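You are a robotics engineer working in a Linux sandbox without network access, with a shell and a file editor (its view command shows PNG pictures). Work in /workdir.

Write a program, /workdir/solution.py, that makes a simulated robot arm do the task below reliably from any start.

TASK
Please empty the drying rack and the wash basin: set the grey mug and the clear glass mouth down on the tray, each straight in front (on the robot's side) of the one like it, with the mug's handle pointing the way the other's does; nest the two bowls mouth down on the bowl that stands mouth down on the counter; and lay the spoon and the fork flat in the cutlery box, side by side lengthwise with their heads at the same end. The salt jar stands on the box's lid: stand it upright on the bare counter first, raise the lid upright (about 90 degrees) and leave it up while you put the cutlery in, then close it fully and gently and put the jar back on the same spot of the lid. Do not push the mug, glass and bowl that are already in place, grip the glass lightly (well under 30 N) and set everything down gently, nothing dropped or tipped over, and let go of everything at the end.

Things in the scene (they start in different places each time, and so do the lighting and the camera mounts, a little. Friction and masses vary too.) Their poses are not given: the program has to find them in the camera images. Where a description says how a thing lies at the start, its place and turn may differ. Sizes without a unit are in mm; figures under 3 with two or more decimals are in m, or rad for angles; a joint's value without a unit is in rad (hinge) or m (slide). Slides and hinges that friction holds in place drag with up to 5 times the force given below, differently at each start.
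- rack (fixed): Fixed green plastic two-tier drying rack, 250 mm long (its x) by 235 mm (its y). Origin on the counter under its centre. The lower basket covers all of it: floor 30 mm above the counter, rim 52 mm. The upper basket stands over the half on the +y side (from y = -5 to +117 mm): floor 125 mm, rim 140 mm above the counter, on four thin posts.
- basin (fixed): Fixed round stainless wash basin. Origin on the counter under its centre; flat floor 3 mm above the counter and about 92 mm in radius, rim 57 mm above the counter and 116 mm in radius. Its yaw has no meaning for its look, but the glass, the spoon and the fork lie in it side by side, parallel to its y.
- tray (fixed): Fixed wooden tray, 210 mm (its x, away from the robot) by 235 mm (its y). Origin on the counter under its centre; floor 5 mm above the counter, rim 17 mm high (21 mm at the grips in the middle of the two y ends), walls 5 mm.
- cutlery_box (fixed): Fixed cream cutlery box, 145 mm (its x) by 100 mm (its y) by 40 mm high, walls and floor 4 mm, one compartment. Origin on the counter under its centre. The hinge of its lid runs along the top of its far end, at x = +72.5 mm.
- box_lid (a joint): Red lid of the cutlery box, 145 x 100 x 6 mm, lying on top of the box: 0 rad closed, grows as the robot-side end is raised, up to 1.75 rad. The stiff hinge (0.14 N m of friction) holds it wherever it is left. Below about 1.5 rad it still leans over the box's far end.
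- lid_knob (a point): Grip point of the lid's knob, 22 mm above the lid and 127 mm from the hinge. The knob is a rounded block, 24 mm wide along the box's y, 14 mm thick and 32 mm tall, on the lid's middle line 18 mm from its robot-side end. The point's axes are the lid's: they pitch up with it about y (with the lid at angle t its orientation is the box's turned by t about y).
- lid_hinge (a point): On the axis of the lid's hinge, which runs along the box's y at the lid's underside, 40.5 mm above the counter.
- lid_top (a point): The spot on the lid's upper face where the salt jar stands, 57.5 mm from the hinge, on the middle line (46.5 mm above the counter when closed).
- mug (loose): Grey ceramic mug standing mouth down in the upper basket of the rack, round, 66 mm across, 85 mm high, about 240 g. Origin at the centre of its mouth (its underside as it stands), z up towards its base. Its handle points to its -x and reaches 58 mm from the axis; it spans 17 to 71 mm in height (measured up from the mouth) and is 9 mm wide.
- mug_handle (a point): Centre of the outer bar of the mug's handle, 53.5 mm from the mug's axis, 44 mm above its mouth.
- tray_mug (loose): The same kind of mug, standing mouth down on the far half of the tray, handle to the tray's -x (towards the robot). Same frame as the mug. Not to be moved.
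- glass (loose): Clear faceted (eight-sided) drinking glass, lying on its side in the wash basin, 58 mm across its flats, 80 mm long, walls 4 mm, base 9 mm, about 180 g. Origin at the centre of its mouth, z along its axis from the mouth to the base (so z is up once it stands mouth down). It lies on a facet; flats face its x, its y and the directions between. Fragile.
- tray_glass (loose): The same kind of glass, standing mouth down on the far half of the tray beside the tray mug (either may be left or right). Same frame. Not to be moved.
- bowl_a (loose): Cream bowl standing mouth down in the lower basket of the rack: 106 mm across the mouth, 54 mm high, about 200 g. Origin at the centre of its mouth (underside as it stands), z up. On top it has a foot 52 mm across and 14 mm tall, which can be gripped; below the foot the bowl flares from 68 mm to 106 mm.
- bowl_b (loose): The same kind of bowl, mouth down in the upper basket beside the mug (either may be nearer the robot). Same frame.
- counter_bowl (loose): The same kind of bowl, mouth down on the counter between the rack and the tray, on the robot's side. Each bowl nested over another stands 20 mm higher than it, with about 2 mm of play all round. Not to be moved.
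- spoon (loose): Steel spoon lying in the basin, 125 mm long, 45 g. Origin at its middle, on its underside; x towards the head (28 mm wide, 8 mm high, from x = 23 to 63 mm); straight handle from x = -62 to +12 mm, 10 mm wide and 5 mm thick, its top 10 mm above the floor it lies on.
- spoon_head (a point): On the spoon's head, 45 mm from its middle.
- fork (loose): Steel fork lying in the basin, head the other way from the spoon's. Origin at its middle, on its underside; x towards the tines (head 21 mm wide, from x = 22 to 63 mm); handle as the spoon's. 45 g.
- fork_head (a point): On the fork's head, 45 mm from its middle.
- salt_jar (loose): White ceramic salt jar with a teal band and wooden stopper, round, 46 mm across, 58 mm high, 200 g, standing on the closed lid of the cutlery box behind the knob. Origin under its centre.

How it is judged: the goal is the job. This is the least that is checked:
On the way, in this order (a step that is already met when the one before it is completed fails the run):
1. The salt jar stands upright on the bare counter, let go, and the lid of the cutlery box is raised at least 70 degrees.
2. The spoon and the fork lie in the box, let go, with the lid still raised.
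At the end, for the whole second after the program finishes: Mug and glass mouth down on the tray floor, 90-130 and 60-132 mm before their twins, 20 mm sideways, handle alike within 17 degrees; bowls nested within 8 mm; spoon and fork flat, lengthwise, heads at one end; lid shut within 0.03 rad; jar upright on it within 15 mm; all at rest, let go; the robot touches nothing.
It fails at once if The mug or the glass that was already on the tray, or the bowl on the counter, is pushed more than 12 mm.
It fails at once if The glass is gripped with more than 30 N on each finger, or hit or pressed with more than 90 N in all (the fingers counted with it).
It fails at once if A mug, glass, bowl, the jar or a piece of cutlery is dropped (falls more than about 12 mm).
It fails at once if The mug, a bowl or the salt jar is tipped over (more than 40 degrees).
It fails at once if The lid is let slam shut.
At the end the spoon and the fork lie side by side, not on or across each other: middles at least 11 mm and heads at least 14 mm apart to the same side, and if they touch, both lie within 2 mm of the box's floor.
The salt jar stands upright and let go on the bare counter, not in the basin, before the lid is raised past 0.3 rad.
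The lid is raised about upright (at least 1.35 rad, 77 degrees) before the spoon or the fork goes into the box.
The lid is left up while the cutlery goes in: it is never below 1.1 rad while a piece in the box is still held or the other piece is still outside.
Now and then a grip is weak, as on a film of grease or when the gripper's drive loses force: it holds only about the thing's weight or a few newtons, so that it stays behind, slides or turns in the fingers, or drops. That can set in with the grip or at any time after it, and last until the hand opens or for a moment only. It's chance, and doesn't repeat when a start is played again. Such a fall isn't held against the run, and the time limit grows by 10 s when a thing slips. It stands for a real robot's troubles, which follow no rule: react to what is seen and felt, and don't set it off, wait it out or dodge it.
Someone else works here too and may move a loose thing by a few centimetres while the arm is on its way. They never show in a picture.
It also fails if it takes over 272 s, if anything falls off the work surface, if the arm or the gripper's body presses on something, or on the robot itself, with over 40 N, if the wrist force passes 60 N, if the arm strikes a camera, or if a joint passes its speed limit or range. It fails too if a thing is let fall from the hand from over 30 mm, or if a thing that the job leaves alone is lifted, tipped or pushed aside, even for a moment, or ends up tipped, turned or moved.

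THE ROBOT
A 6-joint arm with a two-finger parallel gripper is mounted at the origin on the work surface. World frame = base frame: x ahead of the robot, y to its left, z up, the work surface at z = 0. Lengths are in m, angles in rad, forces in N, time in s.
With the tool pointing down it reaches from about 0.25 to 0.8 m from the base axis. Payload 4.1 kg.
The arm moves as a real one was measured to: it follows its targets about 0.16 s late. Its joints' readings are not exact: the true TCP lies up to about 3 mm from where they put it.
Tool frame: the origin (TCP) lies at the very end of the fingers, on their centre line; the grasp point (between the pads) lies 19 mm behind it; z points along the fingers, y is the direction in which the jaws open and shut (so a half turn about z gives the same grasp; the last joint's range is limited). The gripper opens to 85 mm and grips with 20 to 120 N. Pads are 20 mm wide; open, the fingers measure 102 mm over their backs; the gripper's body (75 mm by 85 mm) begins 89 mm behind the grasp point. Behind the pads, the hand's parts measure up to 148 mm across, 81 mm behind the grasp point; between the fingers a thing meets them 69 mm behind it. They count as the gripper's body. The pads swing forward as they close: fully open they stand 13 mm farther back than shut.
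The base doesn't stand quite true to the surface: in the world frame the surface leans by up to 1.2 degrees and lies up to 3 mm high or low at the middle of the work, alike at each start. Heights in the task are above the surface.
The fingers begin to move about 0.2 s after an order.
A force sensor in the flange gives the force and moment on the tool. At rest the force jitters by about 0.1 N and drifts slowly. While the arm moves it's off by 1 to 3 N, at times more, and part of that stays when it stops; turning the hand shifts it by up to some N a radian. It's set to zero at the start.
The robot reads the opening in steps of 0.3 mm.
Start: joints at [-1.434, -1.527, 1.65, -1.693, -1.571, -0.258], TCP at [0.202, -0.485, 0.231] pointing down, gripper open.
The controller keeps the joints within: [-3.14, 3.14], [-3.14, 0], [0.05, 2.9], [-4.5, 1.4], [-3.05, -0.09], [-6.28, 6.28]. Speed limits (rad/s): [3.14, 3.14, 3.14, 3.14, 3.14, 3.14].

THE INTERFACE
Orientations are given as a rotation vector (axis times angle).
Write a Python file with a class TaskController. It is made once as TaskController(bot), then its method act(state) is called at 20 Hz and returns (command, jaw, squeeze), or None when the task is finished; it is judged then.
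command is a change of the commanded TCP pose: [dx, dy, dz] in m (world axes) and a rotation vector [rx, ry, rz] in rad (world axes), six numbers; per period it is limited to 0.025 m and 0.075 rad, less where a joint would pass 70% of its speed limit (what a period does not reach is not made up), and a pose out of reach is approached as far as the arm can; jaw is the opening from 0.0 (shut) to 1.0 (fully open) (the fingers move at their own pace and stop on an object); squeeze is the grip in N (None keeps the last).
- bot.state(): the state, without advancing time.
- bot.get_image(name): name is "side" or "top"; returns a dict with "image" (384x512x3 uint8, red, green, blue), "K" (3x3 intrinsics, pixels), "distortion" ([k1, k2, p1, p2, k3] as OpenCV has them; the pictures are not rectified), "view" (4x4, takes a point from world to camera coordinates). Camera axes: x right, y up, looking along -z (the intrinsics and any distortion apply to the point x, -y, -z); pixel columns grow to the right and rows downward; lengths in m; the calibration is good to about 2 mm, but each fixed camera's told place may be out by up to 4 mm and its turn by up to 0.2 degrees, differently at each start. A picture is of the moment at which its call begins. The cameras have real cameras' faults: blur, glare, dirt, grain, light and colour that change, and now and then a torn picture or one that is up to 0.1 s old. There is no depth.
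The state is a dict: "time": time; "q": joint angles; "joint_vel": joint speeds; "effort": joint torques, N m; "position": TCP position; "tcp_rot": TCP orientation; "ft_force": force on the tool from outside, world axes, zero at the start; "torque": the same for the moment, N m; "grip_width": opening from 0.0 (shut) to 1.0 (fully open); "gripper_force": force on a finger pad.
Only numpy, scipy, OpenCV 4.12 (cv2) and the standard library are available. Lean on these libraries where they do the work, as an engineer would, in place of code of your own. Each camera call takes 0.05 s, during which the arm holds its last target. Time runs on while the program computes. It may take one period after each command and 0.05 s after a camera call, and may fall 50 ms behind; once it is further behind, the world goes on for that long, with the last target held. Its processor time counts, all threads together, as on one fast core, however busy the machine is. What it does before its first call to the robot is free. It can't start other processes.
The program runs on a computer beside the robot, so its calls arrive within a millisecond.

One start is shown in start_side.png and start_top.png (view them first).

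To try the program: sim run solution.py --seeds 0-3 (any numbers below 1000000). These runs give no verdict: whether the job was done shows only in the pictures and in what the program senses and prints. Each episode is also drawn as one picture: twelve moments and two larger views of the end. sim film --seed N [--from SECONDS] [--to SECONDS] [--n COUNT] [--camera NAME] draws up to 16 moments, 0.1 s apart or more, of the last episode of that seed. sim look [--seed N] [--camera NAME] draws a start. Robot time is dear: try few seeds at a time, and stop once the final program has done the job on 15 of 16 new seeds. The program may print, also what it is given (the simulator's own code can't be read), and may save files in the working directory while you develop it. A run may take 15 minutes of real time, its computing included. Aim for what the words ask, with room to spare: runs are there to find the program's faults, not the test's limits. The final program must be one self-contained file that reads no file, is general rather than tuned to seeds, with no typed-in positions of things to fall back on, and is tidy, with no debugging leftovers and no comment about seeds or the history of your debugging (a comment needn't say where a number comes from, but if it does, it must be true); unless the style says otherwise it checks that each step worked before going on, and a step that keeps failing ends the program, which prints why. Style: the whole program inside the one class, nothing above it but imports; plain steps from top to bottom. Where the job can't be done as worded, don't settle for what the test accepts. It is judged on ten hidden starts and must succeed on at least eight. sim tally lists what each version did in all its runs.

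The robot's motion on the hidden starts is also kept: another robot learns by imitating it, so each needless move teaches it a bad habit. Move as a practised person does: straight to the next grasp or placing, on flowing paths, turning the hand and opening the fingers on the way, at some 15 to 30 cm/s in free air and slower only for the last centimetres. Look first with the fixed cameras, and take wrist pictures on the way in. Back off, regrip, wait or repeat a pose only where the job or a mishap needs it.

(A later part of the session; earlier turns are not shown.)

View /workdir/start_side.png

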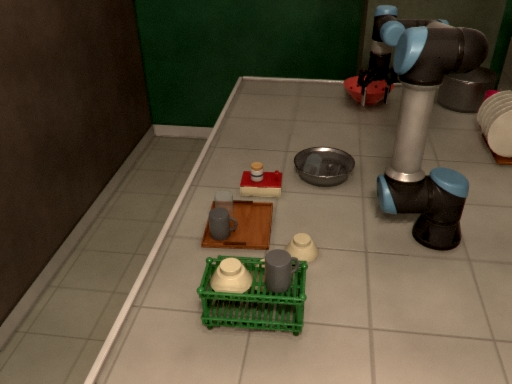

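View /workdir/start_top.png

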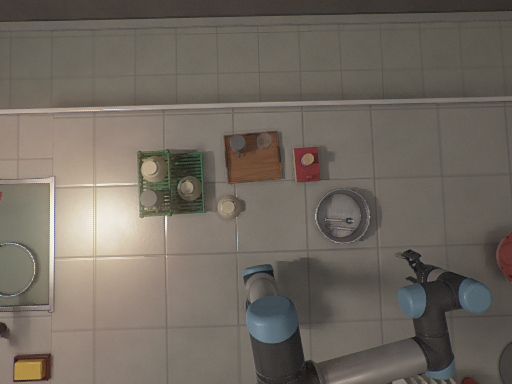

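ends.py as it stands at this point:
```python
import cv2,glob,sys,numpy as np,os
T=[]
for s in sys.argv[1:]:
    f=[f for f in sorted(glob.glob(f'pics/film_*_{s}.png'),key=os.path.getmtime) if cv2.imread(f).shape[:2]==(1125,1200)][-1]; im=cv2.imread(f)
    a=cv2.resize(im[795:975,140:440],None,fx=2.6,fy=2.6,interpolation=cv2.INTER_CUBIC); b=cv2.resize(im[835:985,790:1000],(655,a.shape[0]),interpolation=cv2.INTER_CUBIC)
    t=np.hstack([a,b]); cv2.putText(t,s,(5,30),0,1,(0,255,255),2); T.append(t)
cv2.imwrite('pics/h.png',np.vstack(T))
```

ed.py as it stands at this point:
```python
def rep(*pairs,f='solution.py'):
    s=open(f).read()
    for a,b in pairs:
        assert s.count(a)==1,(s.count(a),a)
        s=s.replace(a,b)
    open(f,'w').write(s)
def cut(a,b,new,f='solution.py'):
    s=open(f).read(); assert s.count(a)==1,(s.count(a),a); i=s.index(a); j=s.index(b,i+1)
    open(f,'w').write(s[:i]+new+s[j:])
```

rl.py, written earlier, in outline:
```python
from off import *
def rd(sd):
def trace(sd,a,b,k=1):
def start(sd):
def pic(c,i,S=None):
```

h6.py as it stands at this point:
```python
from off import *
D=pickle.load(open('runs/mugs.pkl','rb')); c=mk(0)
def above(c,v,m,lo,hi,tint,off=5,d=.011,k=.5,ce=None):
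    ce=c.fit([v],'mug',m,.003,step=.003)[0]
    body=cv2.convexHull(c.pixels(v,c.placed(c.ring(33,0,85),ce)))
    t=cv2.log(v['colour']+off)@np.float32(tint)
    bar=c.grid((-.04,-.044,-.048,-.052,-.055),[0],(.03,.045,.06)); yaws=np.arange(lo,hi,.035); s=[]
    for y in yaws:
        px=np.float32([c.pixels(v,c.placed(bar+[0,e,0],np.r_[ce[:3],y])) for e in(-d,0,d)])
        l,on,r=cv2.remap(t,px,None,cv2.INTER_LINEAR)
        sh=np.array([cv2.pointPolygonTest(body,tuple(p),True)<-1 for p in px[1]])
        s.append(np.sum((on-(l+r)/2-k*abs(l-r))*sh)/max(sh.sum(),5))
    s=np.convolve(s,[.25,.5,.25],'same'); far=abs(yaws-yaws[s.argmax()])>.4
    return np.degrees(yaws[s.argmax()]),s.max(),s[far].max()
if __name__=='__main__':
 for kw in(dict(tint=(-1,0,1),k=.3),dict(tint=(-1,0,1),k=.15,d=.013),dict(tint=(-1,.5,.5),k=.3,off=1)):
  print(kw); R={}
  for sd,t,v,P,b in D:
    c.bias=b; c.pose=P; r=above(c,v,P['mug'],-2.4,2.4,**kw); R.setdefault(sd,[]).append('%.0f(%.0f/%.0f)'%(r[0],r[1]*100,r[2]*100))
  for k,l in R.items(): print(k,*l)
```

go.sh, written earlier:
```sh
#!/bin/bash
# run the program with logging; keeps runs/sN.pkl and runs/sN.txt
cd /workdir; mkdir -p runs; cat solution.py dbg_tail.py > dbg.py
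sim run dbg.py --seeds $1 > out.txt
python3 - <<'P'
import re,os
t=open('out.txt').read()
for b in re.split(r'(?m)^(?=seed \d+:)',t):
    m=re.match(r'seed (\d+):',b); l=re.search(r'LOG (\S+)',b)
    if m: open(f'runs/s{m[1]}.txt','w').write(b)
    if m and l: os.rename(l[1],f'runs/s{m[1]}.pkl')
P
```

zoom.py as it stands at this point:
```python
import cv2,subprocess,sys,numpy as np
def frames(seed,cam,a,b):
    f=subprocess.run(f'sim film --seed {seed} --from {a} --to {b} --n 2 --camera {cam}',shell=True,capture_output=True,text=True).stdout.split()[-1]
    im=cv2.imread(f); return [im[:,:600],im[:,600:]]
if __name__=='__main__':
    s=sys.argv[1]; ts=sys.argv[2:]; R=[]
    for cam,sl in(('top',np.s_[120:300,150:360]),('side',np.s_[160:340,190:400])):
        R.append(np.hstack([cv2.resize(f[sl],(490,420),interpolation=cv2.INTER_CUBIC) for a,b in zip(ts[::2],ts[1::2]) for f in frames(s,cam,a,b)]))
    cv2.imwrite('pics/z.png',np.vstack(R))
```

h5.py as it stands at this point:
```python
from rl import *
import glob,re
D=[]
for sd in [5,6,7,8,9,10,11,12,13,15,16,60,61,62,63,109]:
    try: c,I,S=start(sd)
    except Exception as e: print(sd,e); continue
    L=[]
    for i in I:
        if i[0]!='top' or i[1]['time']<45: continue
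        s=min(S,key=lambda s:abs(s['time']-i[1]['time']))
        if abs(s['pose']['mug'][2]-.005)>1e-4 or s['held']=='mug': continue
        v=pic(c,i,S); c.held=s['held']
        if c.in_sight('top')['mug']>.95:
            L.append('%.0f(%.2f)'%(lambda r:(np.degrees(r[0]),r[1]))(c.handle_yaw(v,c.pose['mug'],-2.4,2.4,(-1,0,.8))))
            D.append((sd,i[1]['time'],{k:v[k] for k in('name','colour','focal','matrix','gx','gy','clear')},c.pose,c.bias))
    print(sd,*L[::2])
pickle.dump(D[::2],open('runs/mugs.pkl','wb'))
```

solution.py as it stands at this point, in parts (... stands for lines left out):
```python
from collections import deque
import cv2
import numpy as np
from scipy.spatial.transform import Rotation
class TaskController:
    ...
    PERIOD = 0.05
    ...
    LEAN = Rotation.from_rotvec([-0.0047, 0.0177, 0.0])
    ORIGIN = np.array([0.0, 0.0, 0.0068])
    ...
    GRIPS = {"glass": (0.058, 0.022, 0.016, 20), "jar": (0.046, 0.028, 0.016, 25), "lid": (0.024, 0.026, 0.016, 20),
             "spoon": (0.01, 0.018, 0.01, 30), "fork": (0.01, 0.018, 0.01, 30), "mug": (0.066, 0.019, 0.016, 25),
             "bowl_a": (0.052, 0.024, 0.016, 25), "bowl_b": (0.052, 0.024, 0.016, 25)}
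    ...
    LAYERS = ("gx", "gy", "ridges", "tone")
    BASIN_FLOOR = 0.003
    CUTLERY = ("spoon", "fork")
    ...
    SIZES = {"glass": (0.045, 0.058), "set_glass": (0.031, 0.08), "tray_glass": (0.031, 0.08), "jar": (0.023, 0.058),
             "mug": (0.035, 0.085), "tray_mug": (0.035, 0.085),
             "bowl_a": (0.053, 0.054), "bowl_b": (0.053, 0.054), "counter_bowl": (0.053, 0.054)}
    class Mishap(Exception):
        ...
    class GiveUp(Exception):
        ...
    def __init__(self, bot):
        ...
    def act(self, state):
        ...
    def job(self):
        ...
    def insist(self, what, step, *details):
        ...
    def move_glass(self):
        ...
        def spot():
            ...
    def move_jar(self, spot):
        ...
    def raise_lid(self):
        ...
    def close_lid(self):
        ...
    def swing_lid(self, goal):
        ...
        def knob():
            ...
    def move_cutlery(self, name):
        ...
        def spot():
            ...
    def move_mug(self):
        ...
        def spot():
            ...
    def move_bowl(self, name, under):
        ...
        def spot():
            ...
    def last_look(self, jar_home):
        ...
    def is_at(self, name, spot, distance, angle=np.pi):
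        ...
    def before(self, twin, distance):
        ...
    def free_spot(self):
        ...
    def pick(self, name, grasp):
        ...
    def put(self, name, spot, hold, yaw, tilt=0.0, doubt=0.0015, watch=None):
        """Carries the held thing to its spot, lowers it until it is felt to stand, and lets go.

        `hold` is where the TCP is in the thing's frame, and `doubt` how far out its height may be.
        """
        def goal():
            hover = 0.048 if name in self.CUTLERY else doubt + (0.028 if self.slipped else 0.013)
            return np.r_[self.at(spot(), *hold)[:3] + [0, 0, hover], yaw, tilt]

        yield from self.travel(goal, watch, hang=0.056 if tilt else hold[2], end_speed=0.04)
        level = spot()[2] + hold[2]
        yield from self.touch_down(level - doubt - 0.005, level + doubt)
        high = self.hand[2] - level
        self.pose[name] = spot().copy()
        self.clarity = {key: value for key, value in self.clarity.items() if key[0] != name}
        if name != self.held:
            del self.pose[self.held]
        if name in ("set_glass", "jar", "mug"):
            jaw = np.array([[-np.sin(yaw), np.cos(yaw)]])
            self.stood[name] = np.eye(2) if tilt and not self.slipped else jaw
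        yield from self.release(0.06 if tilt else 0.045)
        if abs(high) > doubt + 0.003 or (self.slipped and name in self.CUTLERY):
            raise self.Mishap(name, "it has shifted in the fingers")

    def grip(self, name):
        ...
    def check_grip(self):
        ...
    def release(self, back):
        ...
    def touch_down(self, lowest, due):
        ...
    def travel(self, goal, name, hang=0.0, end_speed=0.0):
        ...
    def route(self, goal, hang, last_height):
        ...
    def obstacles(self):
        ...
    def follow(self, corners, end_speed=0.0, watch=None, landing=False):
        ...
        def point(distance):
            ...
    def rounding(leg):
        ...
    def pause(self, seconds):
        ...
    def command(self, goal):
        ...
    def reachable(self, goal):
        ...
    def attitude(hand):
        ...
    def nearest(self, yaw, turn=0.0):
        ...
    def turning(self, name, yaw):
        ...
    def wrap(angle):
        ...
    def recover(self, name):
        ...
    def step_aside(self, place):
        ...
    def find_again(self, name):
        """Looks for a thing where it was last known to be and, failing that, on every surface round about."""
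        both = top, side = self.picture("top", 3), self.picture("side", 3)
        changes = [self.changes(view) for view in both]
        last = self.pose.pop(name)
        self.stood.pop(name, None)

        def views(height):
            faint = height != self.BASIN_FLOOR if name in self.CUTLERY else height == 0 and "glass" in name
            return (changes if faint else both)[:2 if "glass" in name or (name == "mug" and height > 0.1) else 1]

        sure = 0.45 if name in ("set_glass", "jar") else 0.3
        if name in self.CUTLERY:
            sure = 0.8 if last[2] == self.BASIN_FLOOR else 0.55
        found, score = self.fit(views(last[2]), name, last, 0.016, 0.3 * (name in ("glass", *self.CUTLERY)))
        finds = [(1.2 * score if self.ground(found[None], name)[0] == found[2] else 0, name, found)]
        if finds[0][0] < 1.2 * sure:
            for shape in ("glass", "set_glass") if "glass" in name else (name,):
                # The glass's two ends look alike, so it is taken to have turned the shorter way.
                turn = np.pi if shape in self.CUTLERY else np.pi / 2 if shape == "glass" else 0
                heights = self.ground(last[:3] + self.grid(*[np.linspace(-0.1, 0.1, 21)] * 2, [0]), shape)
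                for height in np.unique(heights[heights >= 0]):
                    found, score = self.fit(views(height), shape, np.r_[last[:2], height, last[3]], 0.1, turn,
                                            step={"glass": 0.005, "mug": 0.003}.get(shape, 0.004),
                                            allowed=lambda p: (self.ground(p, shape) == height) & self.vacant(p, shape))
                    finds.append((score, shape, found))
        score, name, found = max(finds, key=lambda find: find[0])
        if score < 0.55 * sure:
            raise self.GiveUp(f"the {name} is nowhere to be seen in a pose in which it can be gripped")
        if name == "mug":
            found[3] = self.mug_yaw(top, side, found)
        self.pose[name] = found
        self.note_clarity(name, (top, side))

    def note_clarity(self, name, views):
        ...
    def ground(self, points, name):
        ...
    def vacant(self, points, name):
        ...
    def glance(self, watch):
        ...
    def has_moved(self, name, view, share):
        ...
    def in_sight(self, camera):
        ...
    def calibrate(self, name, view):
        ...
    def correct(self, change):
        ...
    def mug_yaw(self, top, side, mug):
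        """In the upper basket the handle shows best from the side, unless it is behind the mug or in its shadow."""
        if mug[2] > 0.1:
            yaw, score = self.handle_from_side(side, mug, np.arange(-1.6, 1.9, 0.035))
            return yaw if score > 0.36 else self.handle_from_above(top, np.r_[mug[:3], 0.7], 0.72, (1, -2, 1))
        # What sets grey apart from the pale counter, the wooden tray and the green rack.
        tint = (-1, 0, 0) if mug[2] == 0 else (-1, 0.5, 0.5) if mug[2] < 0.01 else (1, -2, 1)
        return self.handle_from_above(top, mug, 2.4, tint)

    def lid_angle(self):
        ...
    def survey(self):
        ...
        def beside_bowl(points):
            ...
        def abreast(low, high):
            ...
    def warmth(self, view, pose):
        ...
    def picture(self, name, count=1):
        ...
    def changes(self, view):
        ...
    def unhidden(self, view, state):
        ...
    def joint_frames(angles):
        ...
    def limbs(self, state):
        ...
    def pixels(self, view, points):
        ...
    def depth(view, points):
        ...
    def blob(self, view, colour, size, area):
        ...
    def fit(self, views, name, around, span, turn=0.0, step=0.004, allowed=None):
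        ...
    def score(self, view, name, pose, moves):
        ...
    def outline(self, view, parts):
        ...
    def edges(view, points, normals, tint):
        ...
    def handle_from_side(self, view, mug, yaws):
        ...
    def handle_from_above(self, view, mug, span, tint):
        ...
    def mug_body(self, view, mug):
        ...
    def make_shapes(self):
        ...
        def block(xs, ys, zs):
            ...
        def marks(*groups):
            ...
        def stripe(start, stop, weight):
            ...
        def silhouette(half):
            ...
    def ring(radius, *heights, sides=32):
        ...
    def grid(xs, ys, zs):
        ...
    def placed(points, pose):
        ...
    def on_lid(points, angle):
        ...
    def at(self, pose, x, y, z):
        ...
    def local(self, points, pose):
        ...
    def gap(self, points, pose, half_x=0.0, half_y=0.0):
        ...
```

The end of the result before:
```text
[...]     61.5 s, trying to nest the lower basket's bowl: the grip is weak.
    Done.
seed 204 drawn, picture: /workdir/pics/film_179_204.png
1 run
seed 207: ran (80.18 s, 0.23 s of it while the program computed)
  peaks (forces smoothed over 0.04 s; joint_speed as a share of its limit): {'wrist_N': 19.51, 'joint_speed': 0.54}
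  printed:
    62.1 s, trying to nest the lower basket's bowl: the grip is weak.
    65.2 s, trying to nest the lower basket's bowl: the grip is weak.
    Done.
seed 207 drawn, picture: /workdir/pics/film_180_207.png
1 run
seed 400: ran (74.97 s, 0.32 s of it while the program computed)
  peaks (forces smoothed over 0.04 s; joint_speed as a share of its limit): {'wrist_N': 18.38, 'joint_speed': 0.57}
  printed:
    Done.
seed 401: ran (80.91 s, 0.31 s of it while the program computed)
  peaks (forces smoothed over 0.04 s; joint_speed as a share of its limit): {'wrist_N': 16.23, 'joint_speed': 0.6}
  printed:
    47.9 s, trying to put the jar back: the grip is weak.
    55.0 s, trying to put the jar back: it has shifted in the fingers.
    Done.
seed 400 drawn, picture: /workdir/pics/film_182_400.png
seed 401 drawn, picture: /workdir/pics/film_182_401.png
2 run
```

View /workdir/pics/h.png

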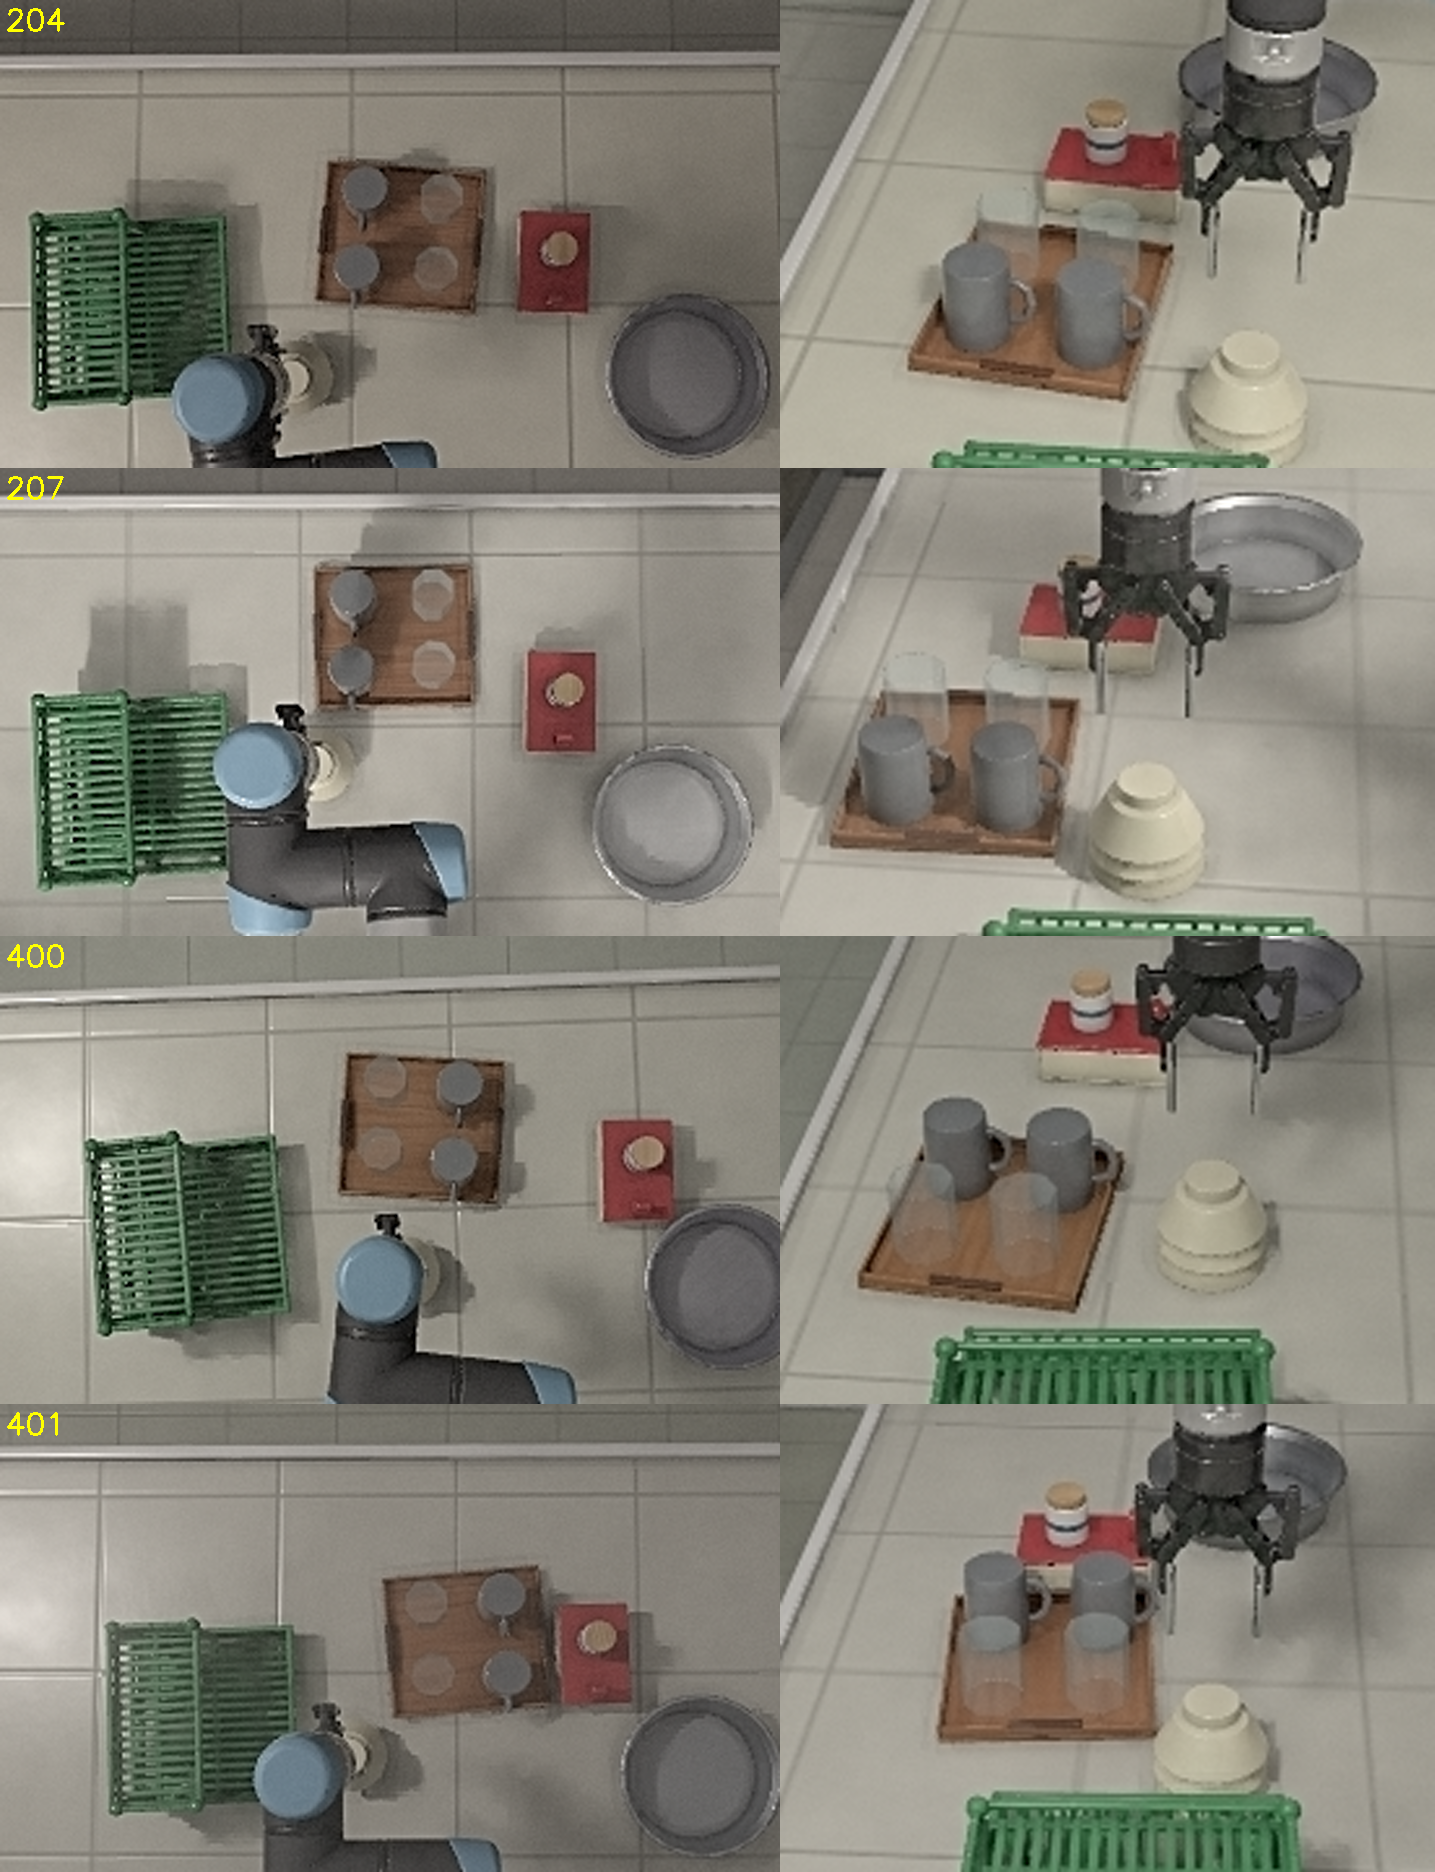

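```bash
cd /workdir && md5sum solution.py; sim run solution.py --seeds 402-405; python3 ends.py 402 403 404 405
```

View /workdir/pics/h.png

```text
4ebf22dc716167db07dd52ae10d53e9f  solution.py
seed 402: ran (102.82 s, 0.33 s of it while the program computed)
  peaks (forces smoothed over 0.04 s; joint_speed as a share of its limit): {'wrist_N': 15.79, 'joint_speed': 0.6}
  printed:
    25.3 s, trying to lay the spoon in the box: the grip is weak.
    It has slipped out.
    30.1 s, trying to lay the spoon in the box: the grip is weak.
    It has slipped out.
    89.0 s, trying to leave everything in its place: something had to be put right.
    98.9 s, trying to leave everything in its place: something had to be put right.
    Done.
seed 403: ran (73.91 s, 0.21 s of it while the program computed)
  peaks (forces smoothed over 0.04 s; joint_speed as a share of its limit): {'wrist_N': 18.43, 'joint_speed': 0.57}
  printed:
    Done.
seed 404: ran (79.38 s, 0.23 s of it while the program computed)
  peaks (forces smoothed over 0.04 s; joint_speed as a share of its limit): {'wrist_N': 17.44, 'joint_speed': 0.55}
  printed:
    39.3 s, trying to lay the fork in the box: it has shifted in the fingers.
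    61.8 s, trying to set the mug on the tray: it has shifted in the fingers.
    Done.
seed 405: stopped at 47.63 s: the force at the wrist passed 60 N (47.63 s, 0.97 s of it while the program computed)
  peaks (forces smoothed over 0.04 s; joint_speed as a share of its limit): {'wrist_N': 60.92, 'joint_speed': 0.59}
  printed:
    31.5 s, trying to lay the spoon in the box: it has shifted in the fingers.
    36.4 s, trying to lay the spoon in the box: the fingers did not close on it.
    41.3 s, trying to lay the spoon in the box: the hand has met something.
seed 402 drawn, picture: /workdir/pics/film_186_402.png
seed 403 drawn, picture: /workdir/pics/film_186_403.png
seed 404 drawn, picture: /workdir/pics/film_186_404.png
seed 405 drawn, picture: /workdir/pics/film_186_405.png
4 run
```

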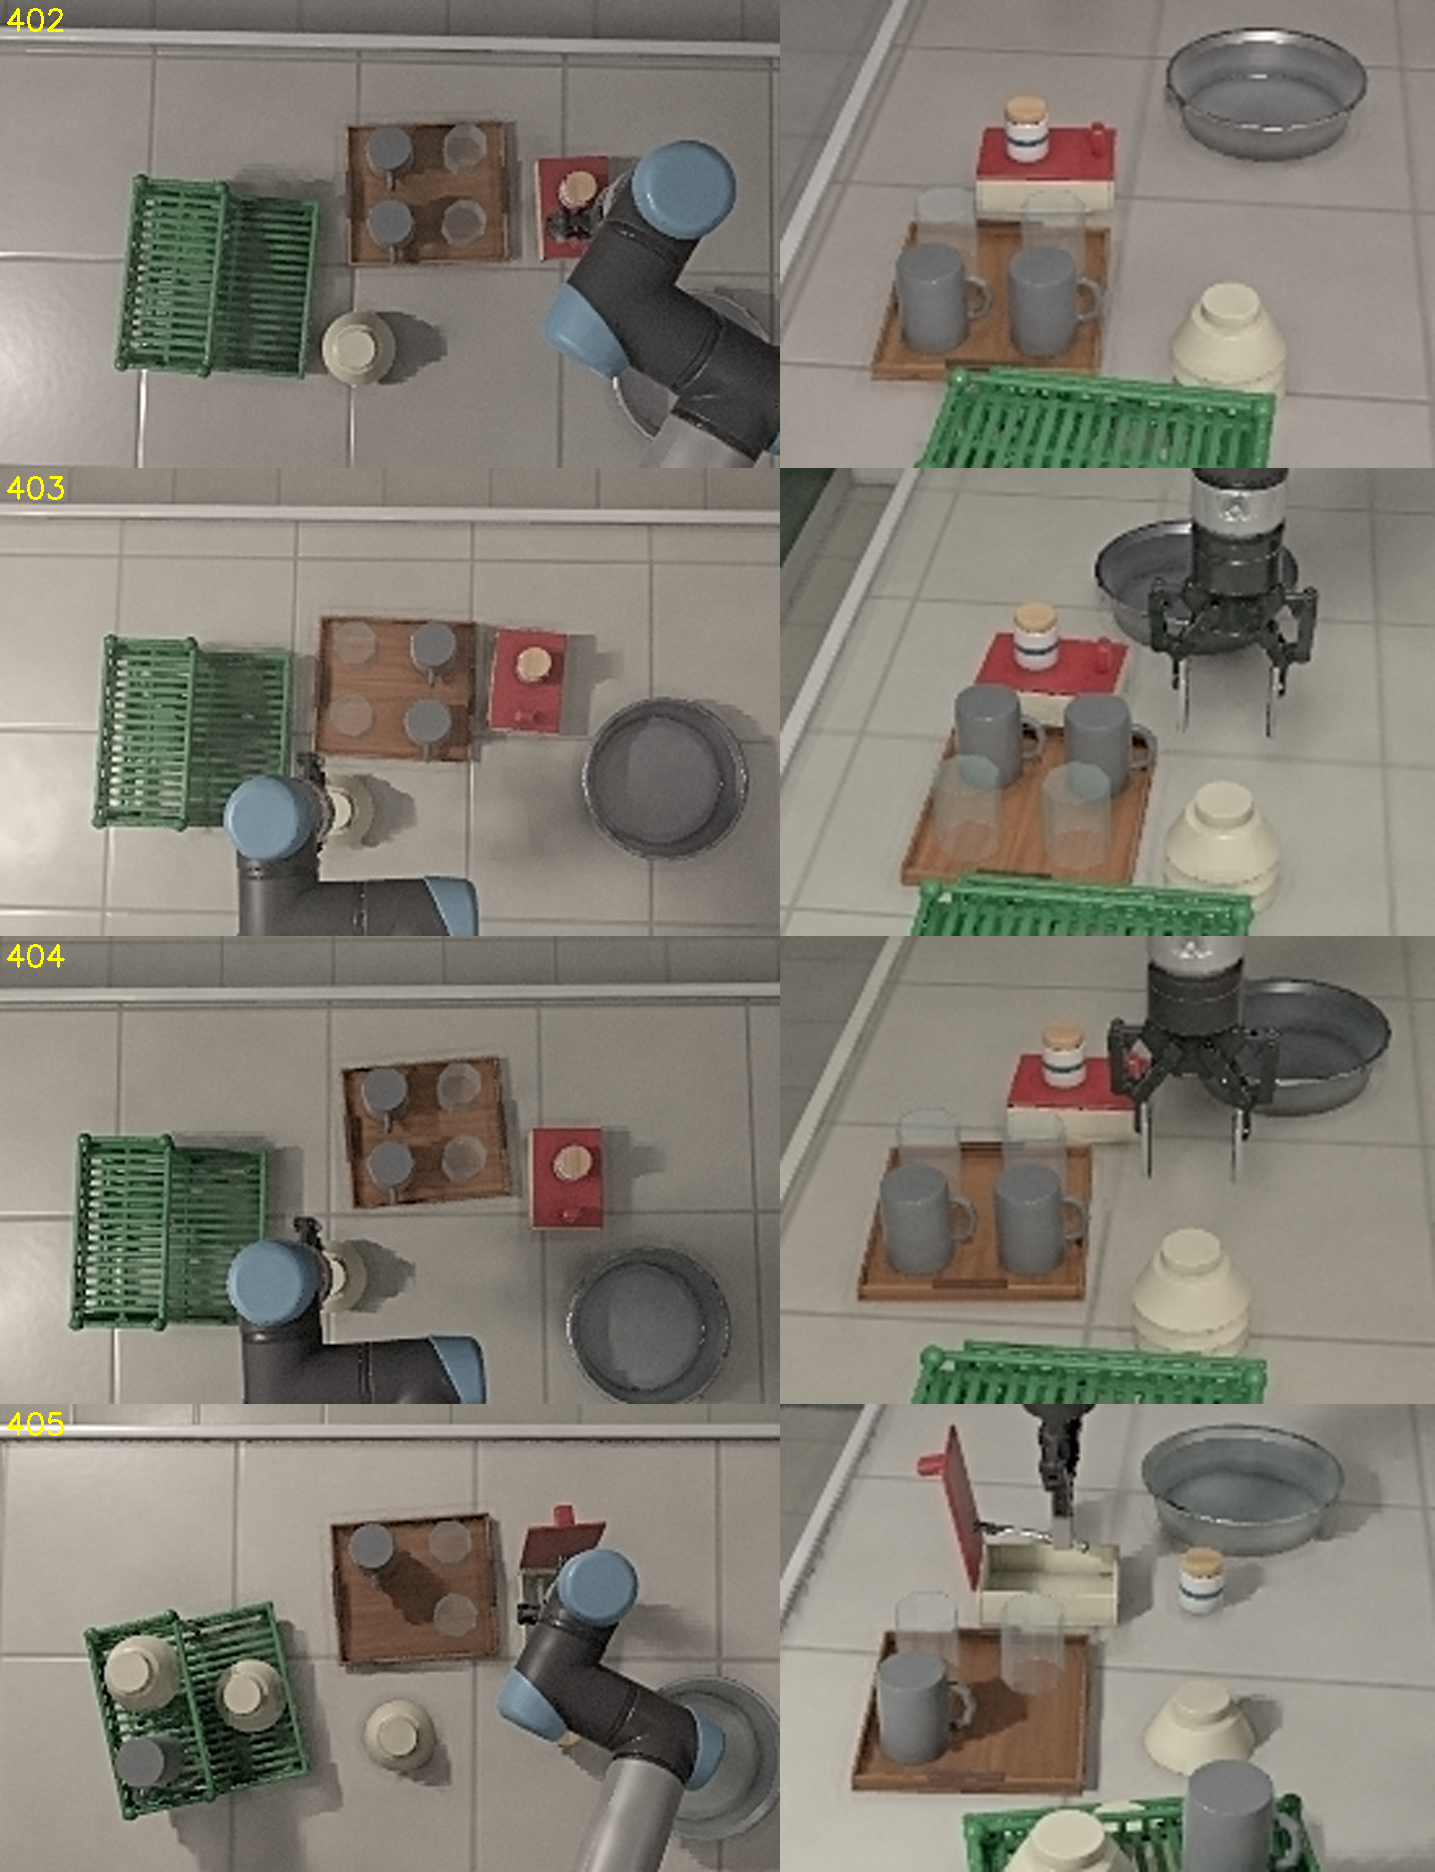

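```bash
cd /workdir && cat >> zoom.py <<'E'
R=[]
def row(s,ts,cam,sl):
    L=[]
    for a,b in zip(ts[::2],ts[1::2]):
        for f,t in zip(frames(s,cam,a,b),(a,b)):
            f=cv2.resize(f[sl],(320,320),interpolation=cv2.INTER_CUBIC); cv2.putText(f,f'{s} {t}',(5,20),0,.7,(0,255,255),2); L.append(f)
    R.append(np.hstack(L)); cv2.imwrite('pics/z.png',np.vstack(R))
E
python3 - <<'E'
from zoom import *
row(405,(24.5,32.6,33.5,38.6,43.3,44),'top',np.s_[150:230,320:400])
row(405,(29,30,31,36,41.3,46.5),'side',np.s_[160:250,225:315])
row(402,(66,79,82,91.3,92.5,102),'top',np.s_[150:250,260:360])
row(402,(84,86.5,88,94,96.3,98),'side',np.s_[150:310,190:350])
E
```

View /workdir/pics/z.png

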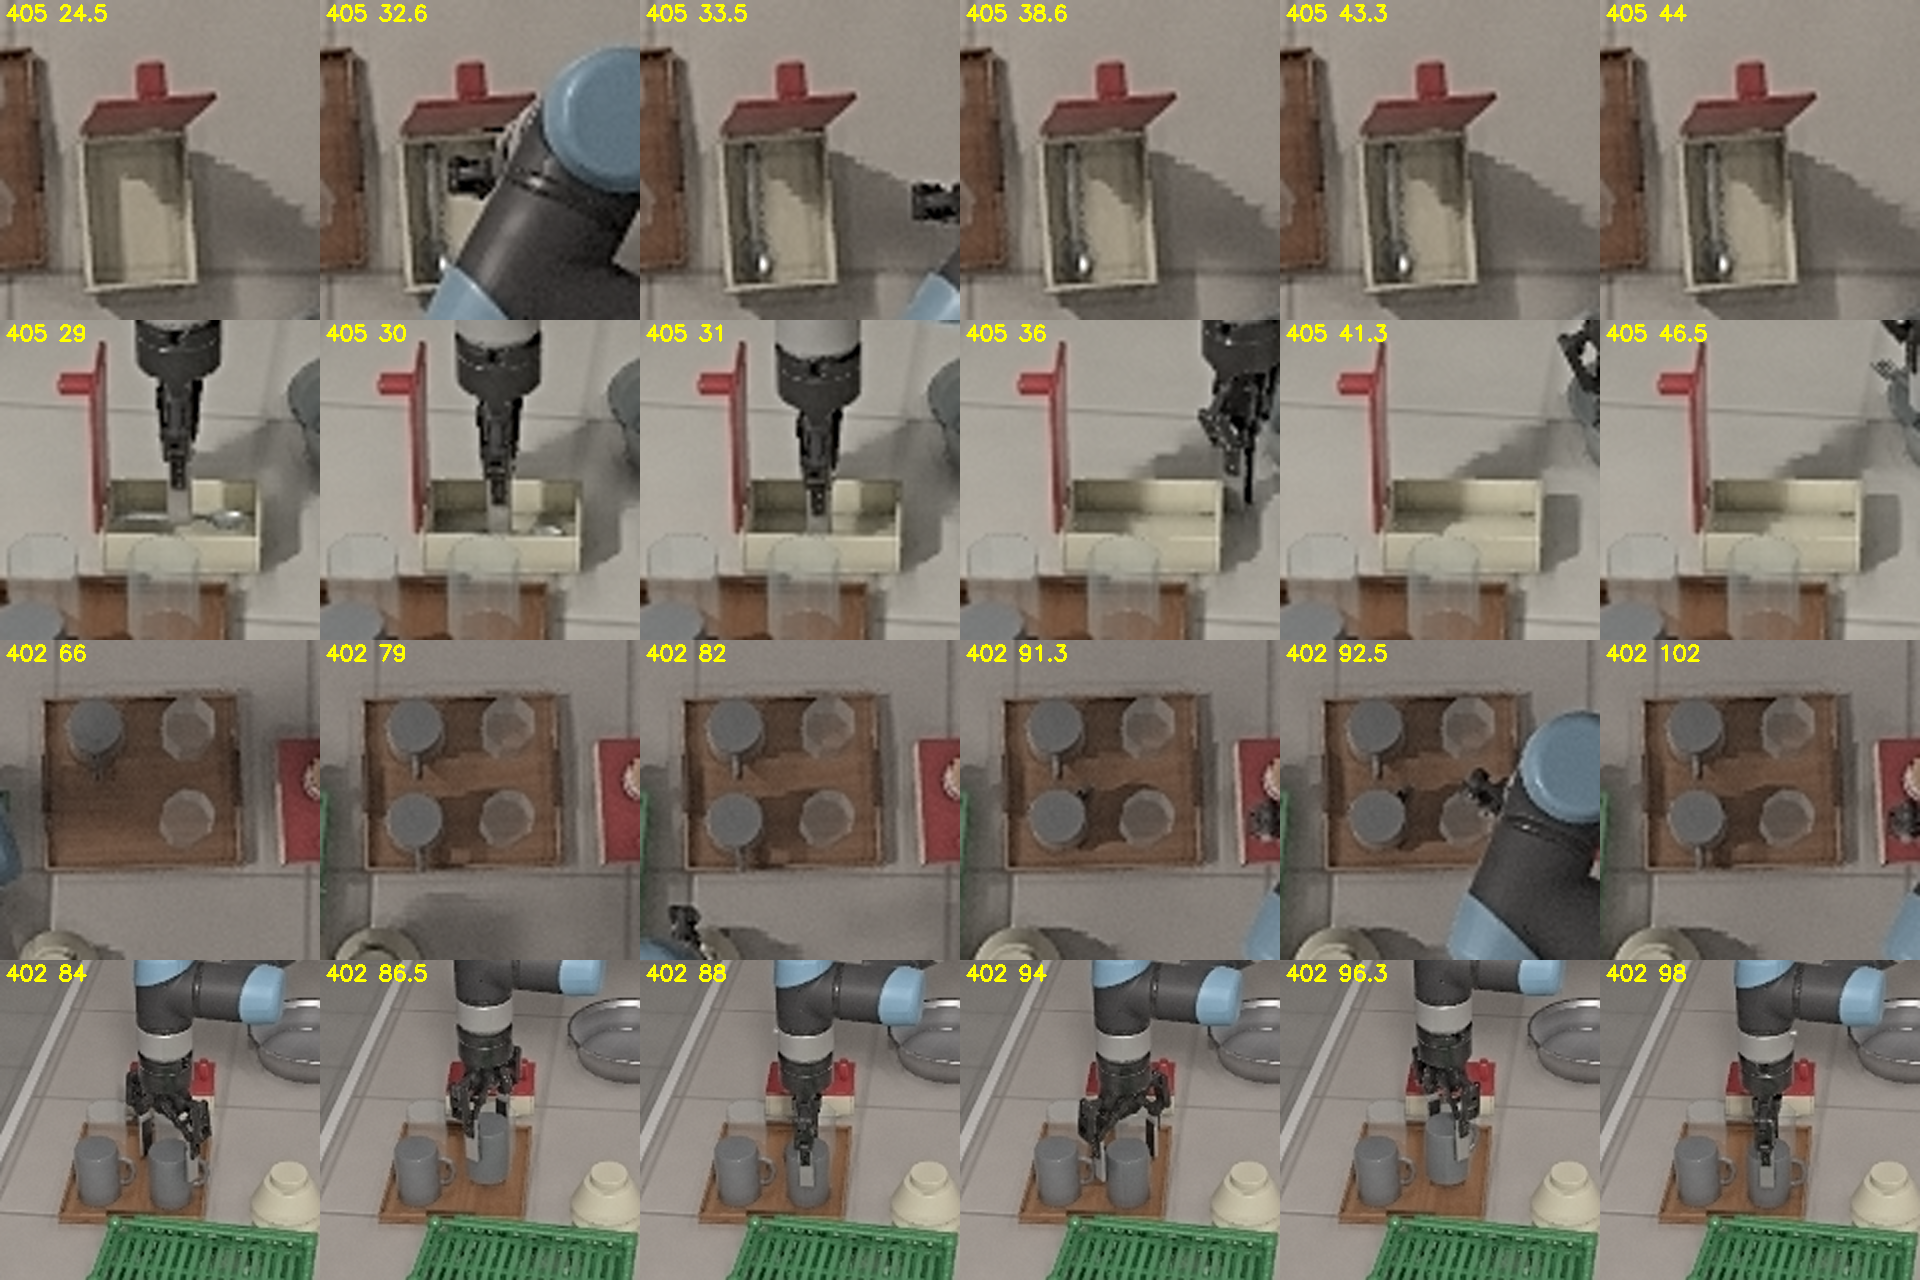

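```bash
cd /workdir && export OPENBLAS_NUM_THREADS=1; python3 - <<'E'
from ed import *
rep(('''        if abs(high) > doubt + 0.003 or (self.slipped and name in self.CUTLERY):
''','''        # Cutlery that gets anywhere near the floor of the box cannot be lying across its rim.
        if abs(high) > doubt + (0.01 if name in self.CUTLERY else 0.003):
'''),
('score > 0.36 else self.handle_from_above(top, np.r_[mug[:3], 0.7], 0.72, (1, -2, 1))\n','XX\n'),
('            return yaw if XX\n','''            # Against the mug's own wall a highlight can pass for the handle.
            if score > (0.36 if yaw < 0 else 0.2):
                return yaw
            return self.handle_from_above(top, np.r_[mug[:3], 0.7], 0.72, (1, -2, 1))
'''))
cut('        sure = 0.45 if name in','            for shape in ("glass"','''        def usual(height):
            if name in self.CUTLERY:
                return 0.85 if height == self.BASIN_FLOOR else 0.55
            return 0.45 if name in ("set_glass", "jar") else 0.3

        found, score = self.fit(views(last[2]), name, last, 0.016, 0.3 * (name in ("glass", *self.CUTLERY)))
        score *= self.ground(found[None], name)[0] == found[2]
        # The place where it is expected has the benefit of the doubt.
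        finds = [(1.4 * score / usual(last[2]), name, found)]
        if score < usual(last[2]):
''')
rep(('finds.append((score, shape, found))','finds.append((score / usual(height), shape, found))'),('if score < 0.55 * sure:','if score < 0.65:'))
E
./go.sh 402; cat out.txt; cat > h9.py <<'E'
from rl import *
from h6 import above
c,I,S=start(402); D=pickle.load(open('runs/mugs.pkl','rb')); D=[d for d in D if d[0]!=402]
for i in I:
    s=min(S,key=lambda s:abs(s['time']-i[1]['time']))
    if i[0]!='top' or abs(s['pose']['mug'][2]-.005)>1e-4 or s['held']=='mug': continue
    v=pic(c,i,S); c.held=s['held']; m=c.pose['mug']
    if c.in_sight('top')['mug']>.95:
        D.append((402,i[1]['time'],{k:v[k] for k in('name','colour','focal','matrix','gx','gy','clear')},c.pose,c.bias))
        print('%.1f'%i[1]['time'],round(np.degrees(m[3])),round(np.degrees(c.mug_yaw(v,None,np.r_[m[:3],0]))),*[np.array(above(c,v,m,-2.4,2.4,(-1,.5,.5),8,d,k))*[1,100,100] for k,d in((.15,.014),(.5,.014),(.5,.011))])
pickle.dump(D,open('runs/mugs.pkl','wb'))
show(402,D[-1][1]-13,D[-1][1],'mug','top',25,8)
E
python3 h9.py
```

View /workdir/pics/h.png

```text
seed 402: ran (73.98 s, 0.38 s of it while the program computed)
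  peaks (forces smoothed over 0.04 s; joint_speed as a share of its limit): {'wrist_N': 14.21, 'joint_speed': 0.6}
  printed:
    LOG runs/27315253782.pkl
    Done.
seed 402 drawn, picture: /workdir/pics/film_187_402.png
1 run
61.1 4 3 [ 2.9 13.3  9. ] [2.9 9.5 5.4] [ 4.9 10.1  8.8]
61.4 4 65 [-121.5   19.    18.1] [119.2  12.4  12.1] [-121.5   14.3   12.7]
62.7 4 -123 [-121.5   16.1    7.6] [-131.5    9.7    4.4] [-123.5    9.7    6.9]
63.0 4 101 [99.1 13.2  9.6] [99.1  7.9  5.8] [99.1  9.5  8.2]
63.3 4 3 [ 0.9 14.1 10.8] [-93.4   6.7   5.6] [97.1  5.4  5.1]
63.6 4 -97 [-97.4  19.1  18.3] [-127.5   13.2   12.7] [-125.5   18.5   10.5]
66.1 4 5 [-131.5   16.1   13.8] [ 4.9 11.9 10.1] [-131.5    9.8    9.6]
66.4 4 97 [97.1 15.1  9.7] [95.1  7.1  3.2] [6.9 5.9 5.3]
68.3 4 -51 [-51.3  16.5  13.8] [-51.3  12.3   8.9] [30.9  7.6  7.5]
68.9 4 7 [ 6.9 16.3 12.9] [ 6.9 12.5  7.4] [ 6.9 12.4  9.5]
69.2 4 13 [12.9 13.   9.8] [12.9 10.2  3.3] [12.9 13.1  3.5]
69.5 4 7 [-125.5   11.7   11.6] [6.9 9.6 3.5] [6.9 9.8 5.7]
69.8 4 -117 [-119.5   17.2    7.5] [-119.5   13.7    5.5] [-119.5    9.3    8.6]
72.5 9 -127 [-127.5   26.6    9.8] [-127.5   21.3    5.6] [-127.5   27.3    5.8]
72.6 9 -131 [-131.5   14.4   10.2] [87.1  7.9  7.9] [8.9 6.4 6.2]
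72.6 9 -103 [-101.4   19.5    9.2] [-101.4   15.8    6.7] [-103.4   12.6    7.9]
```

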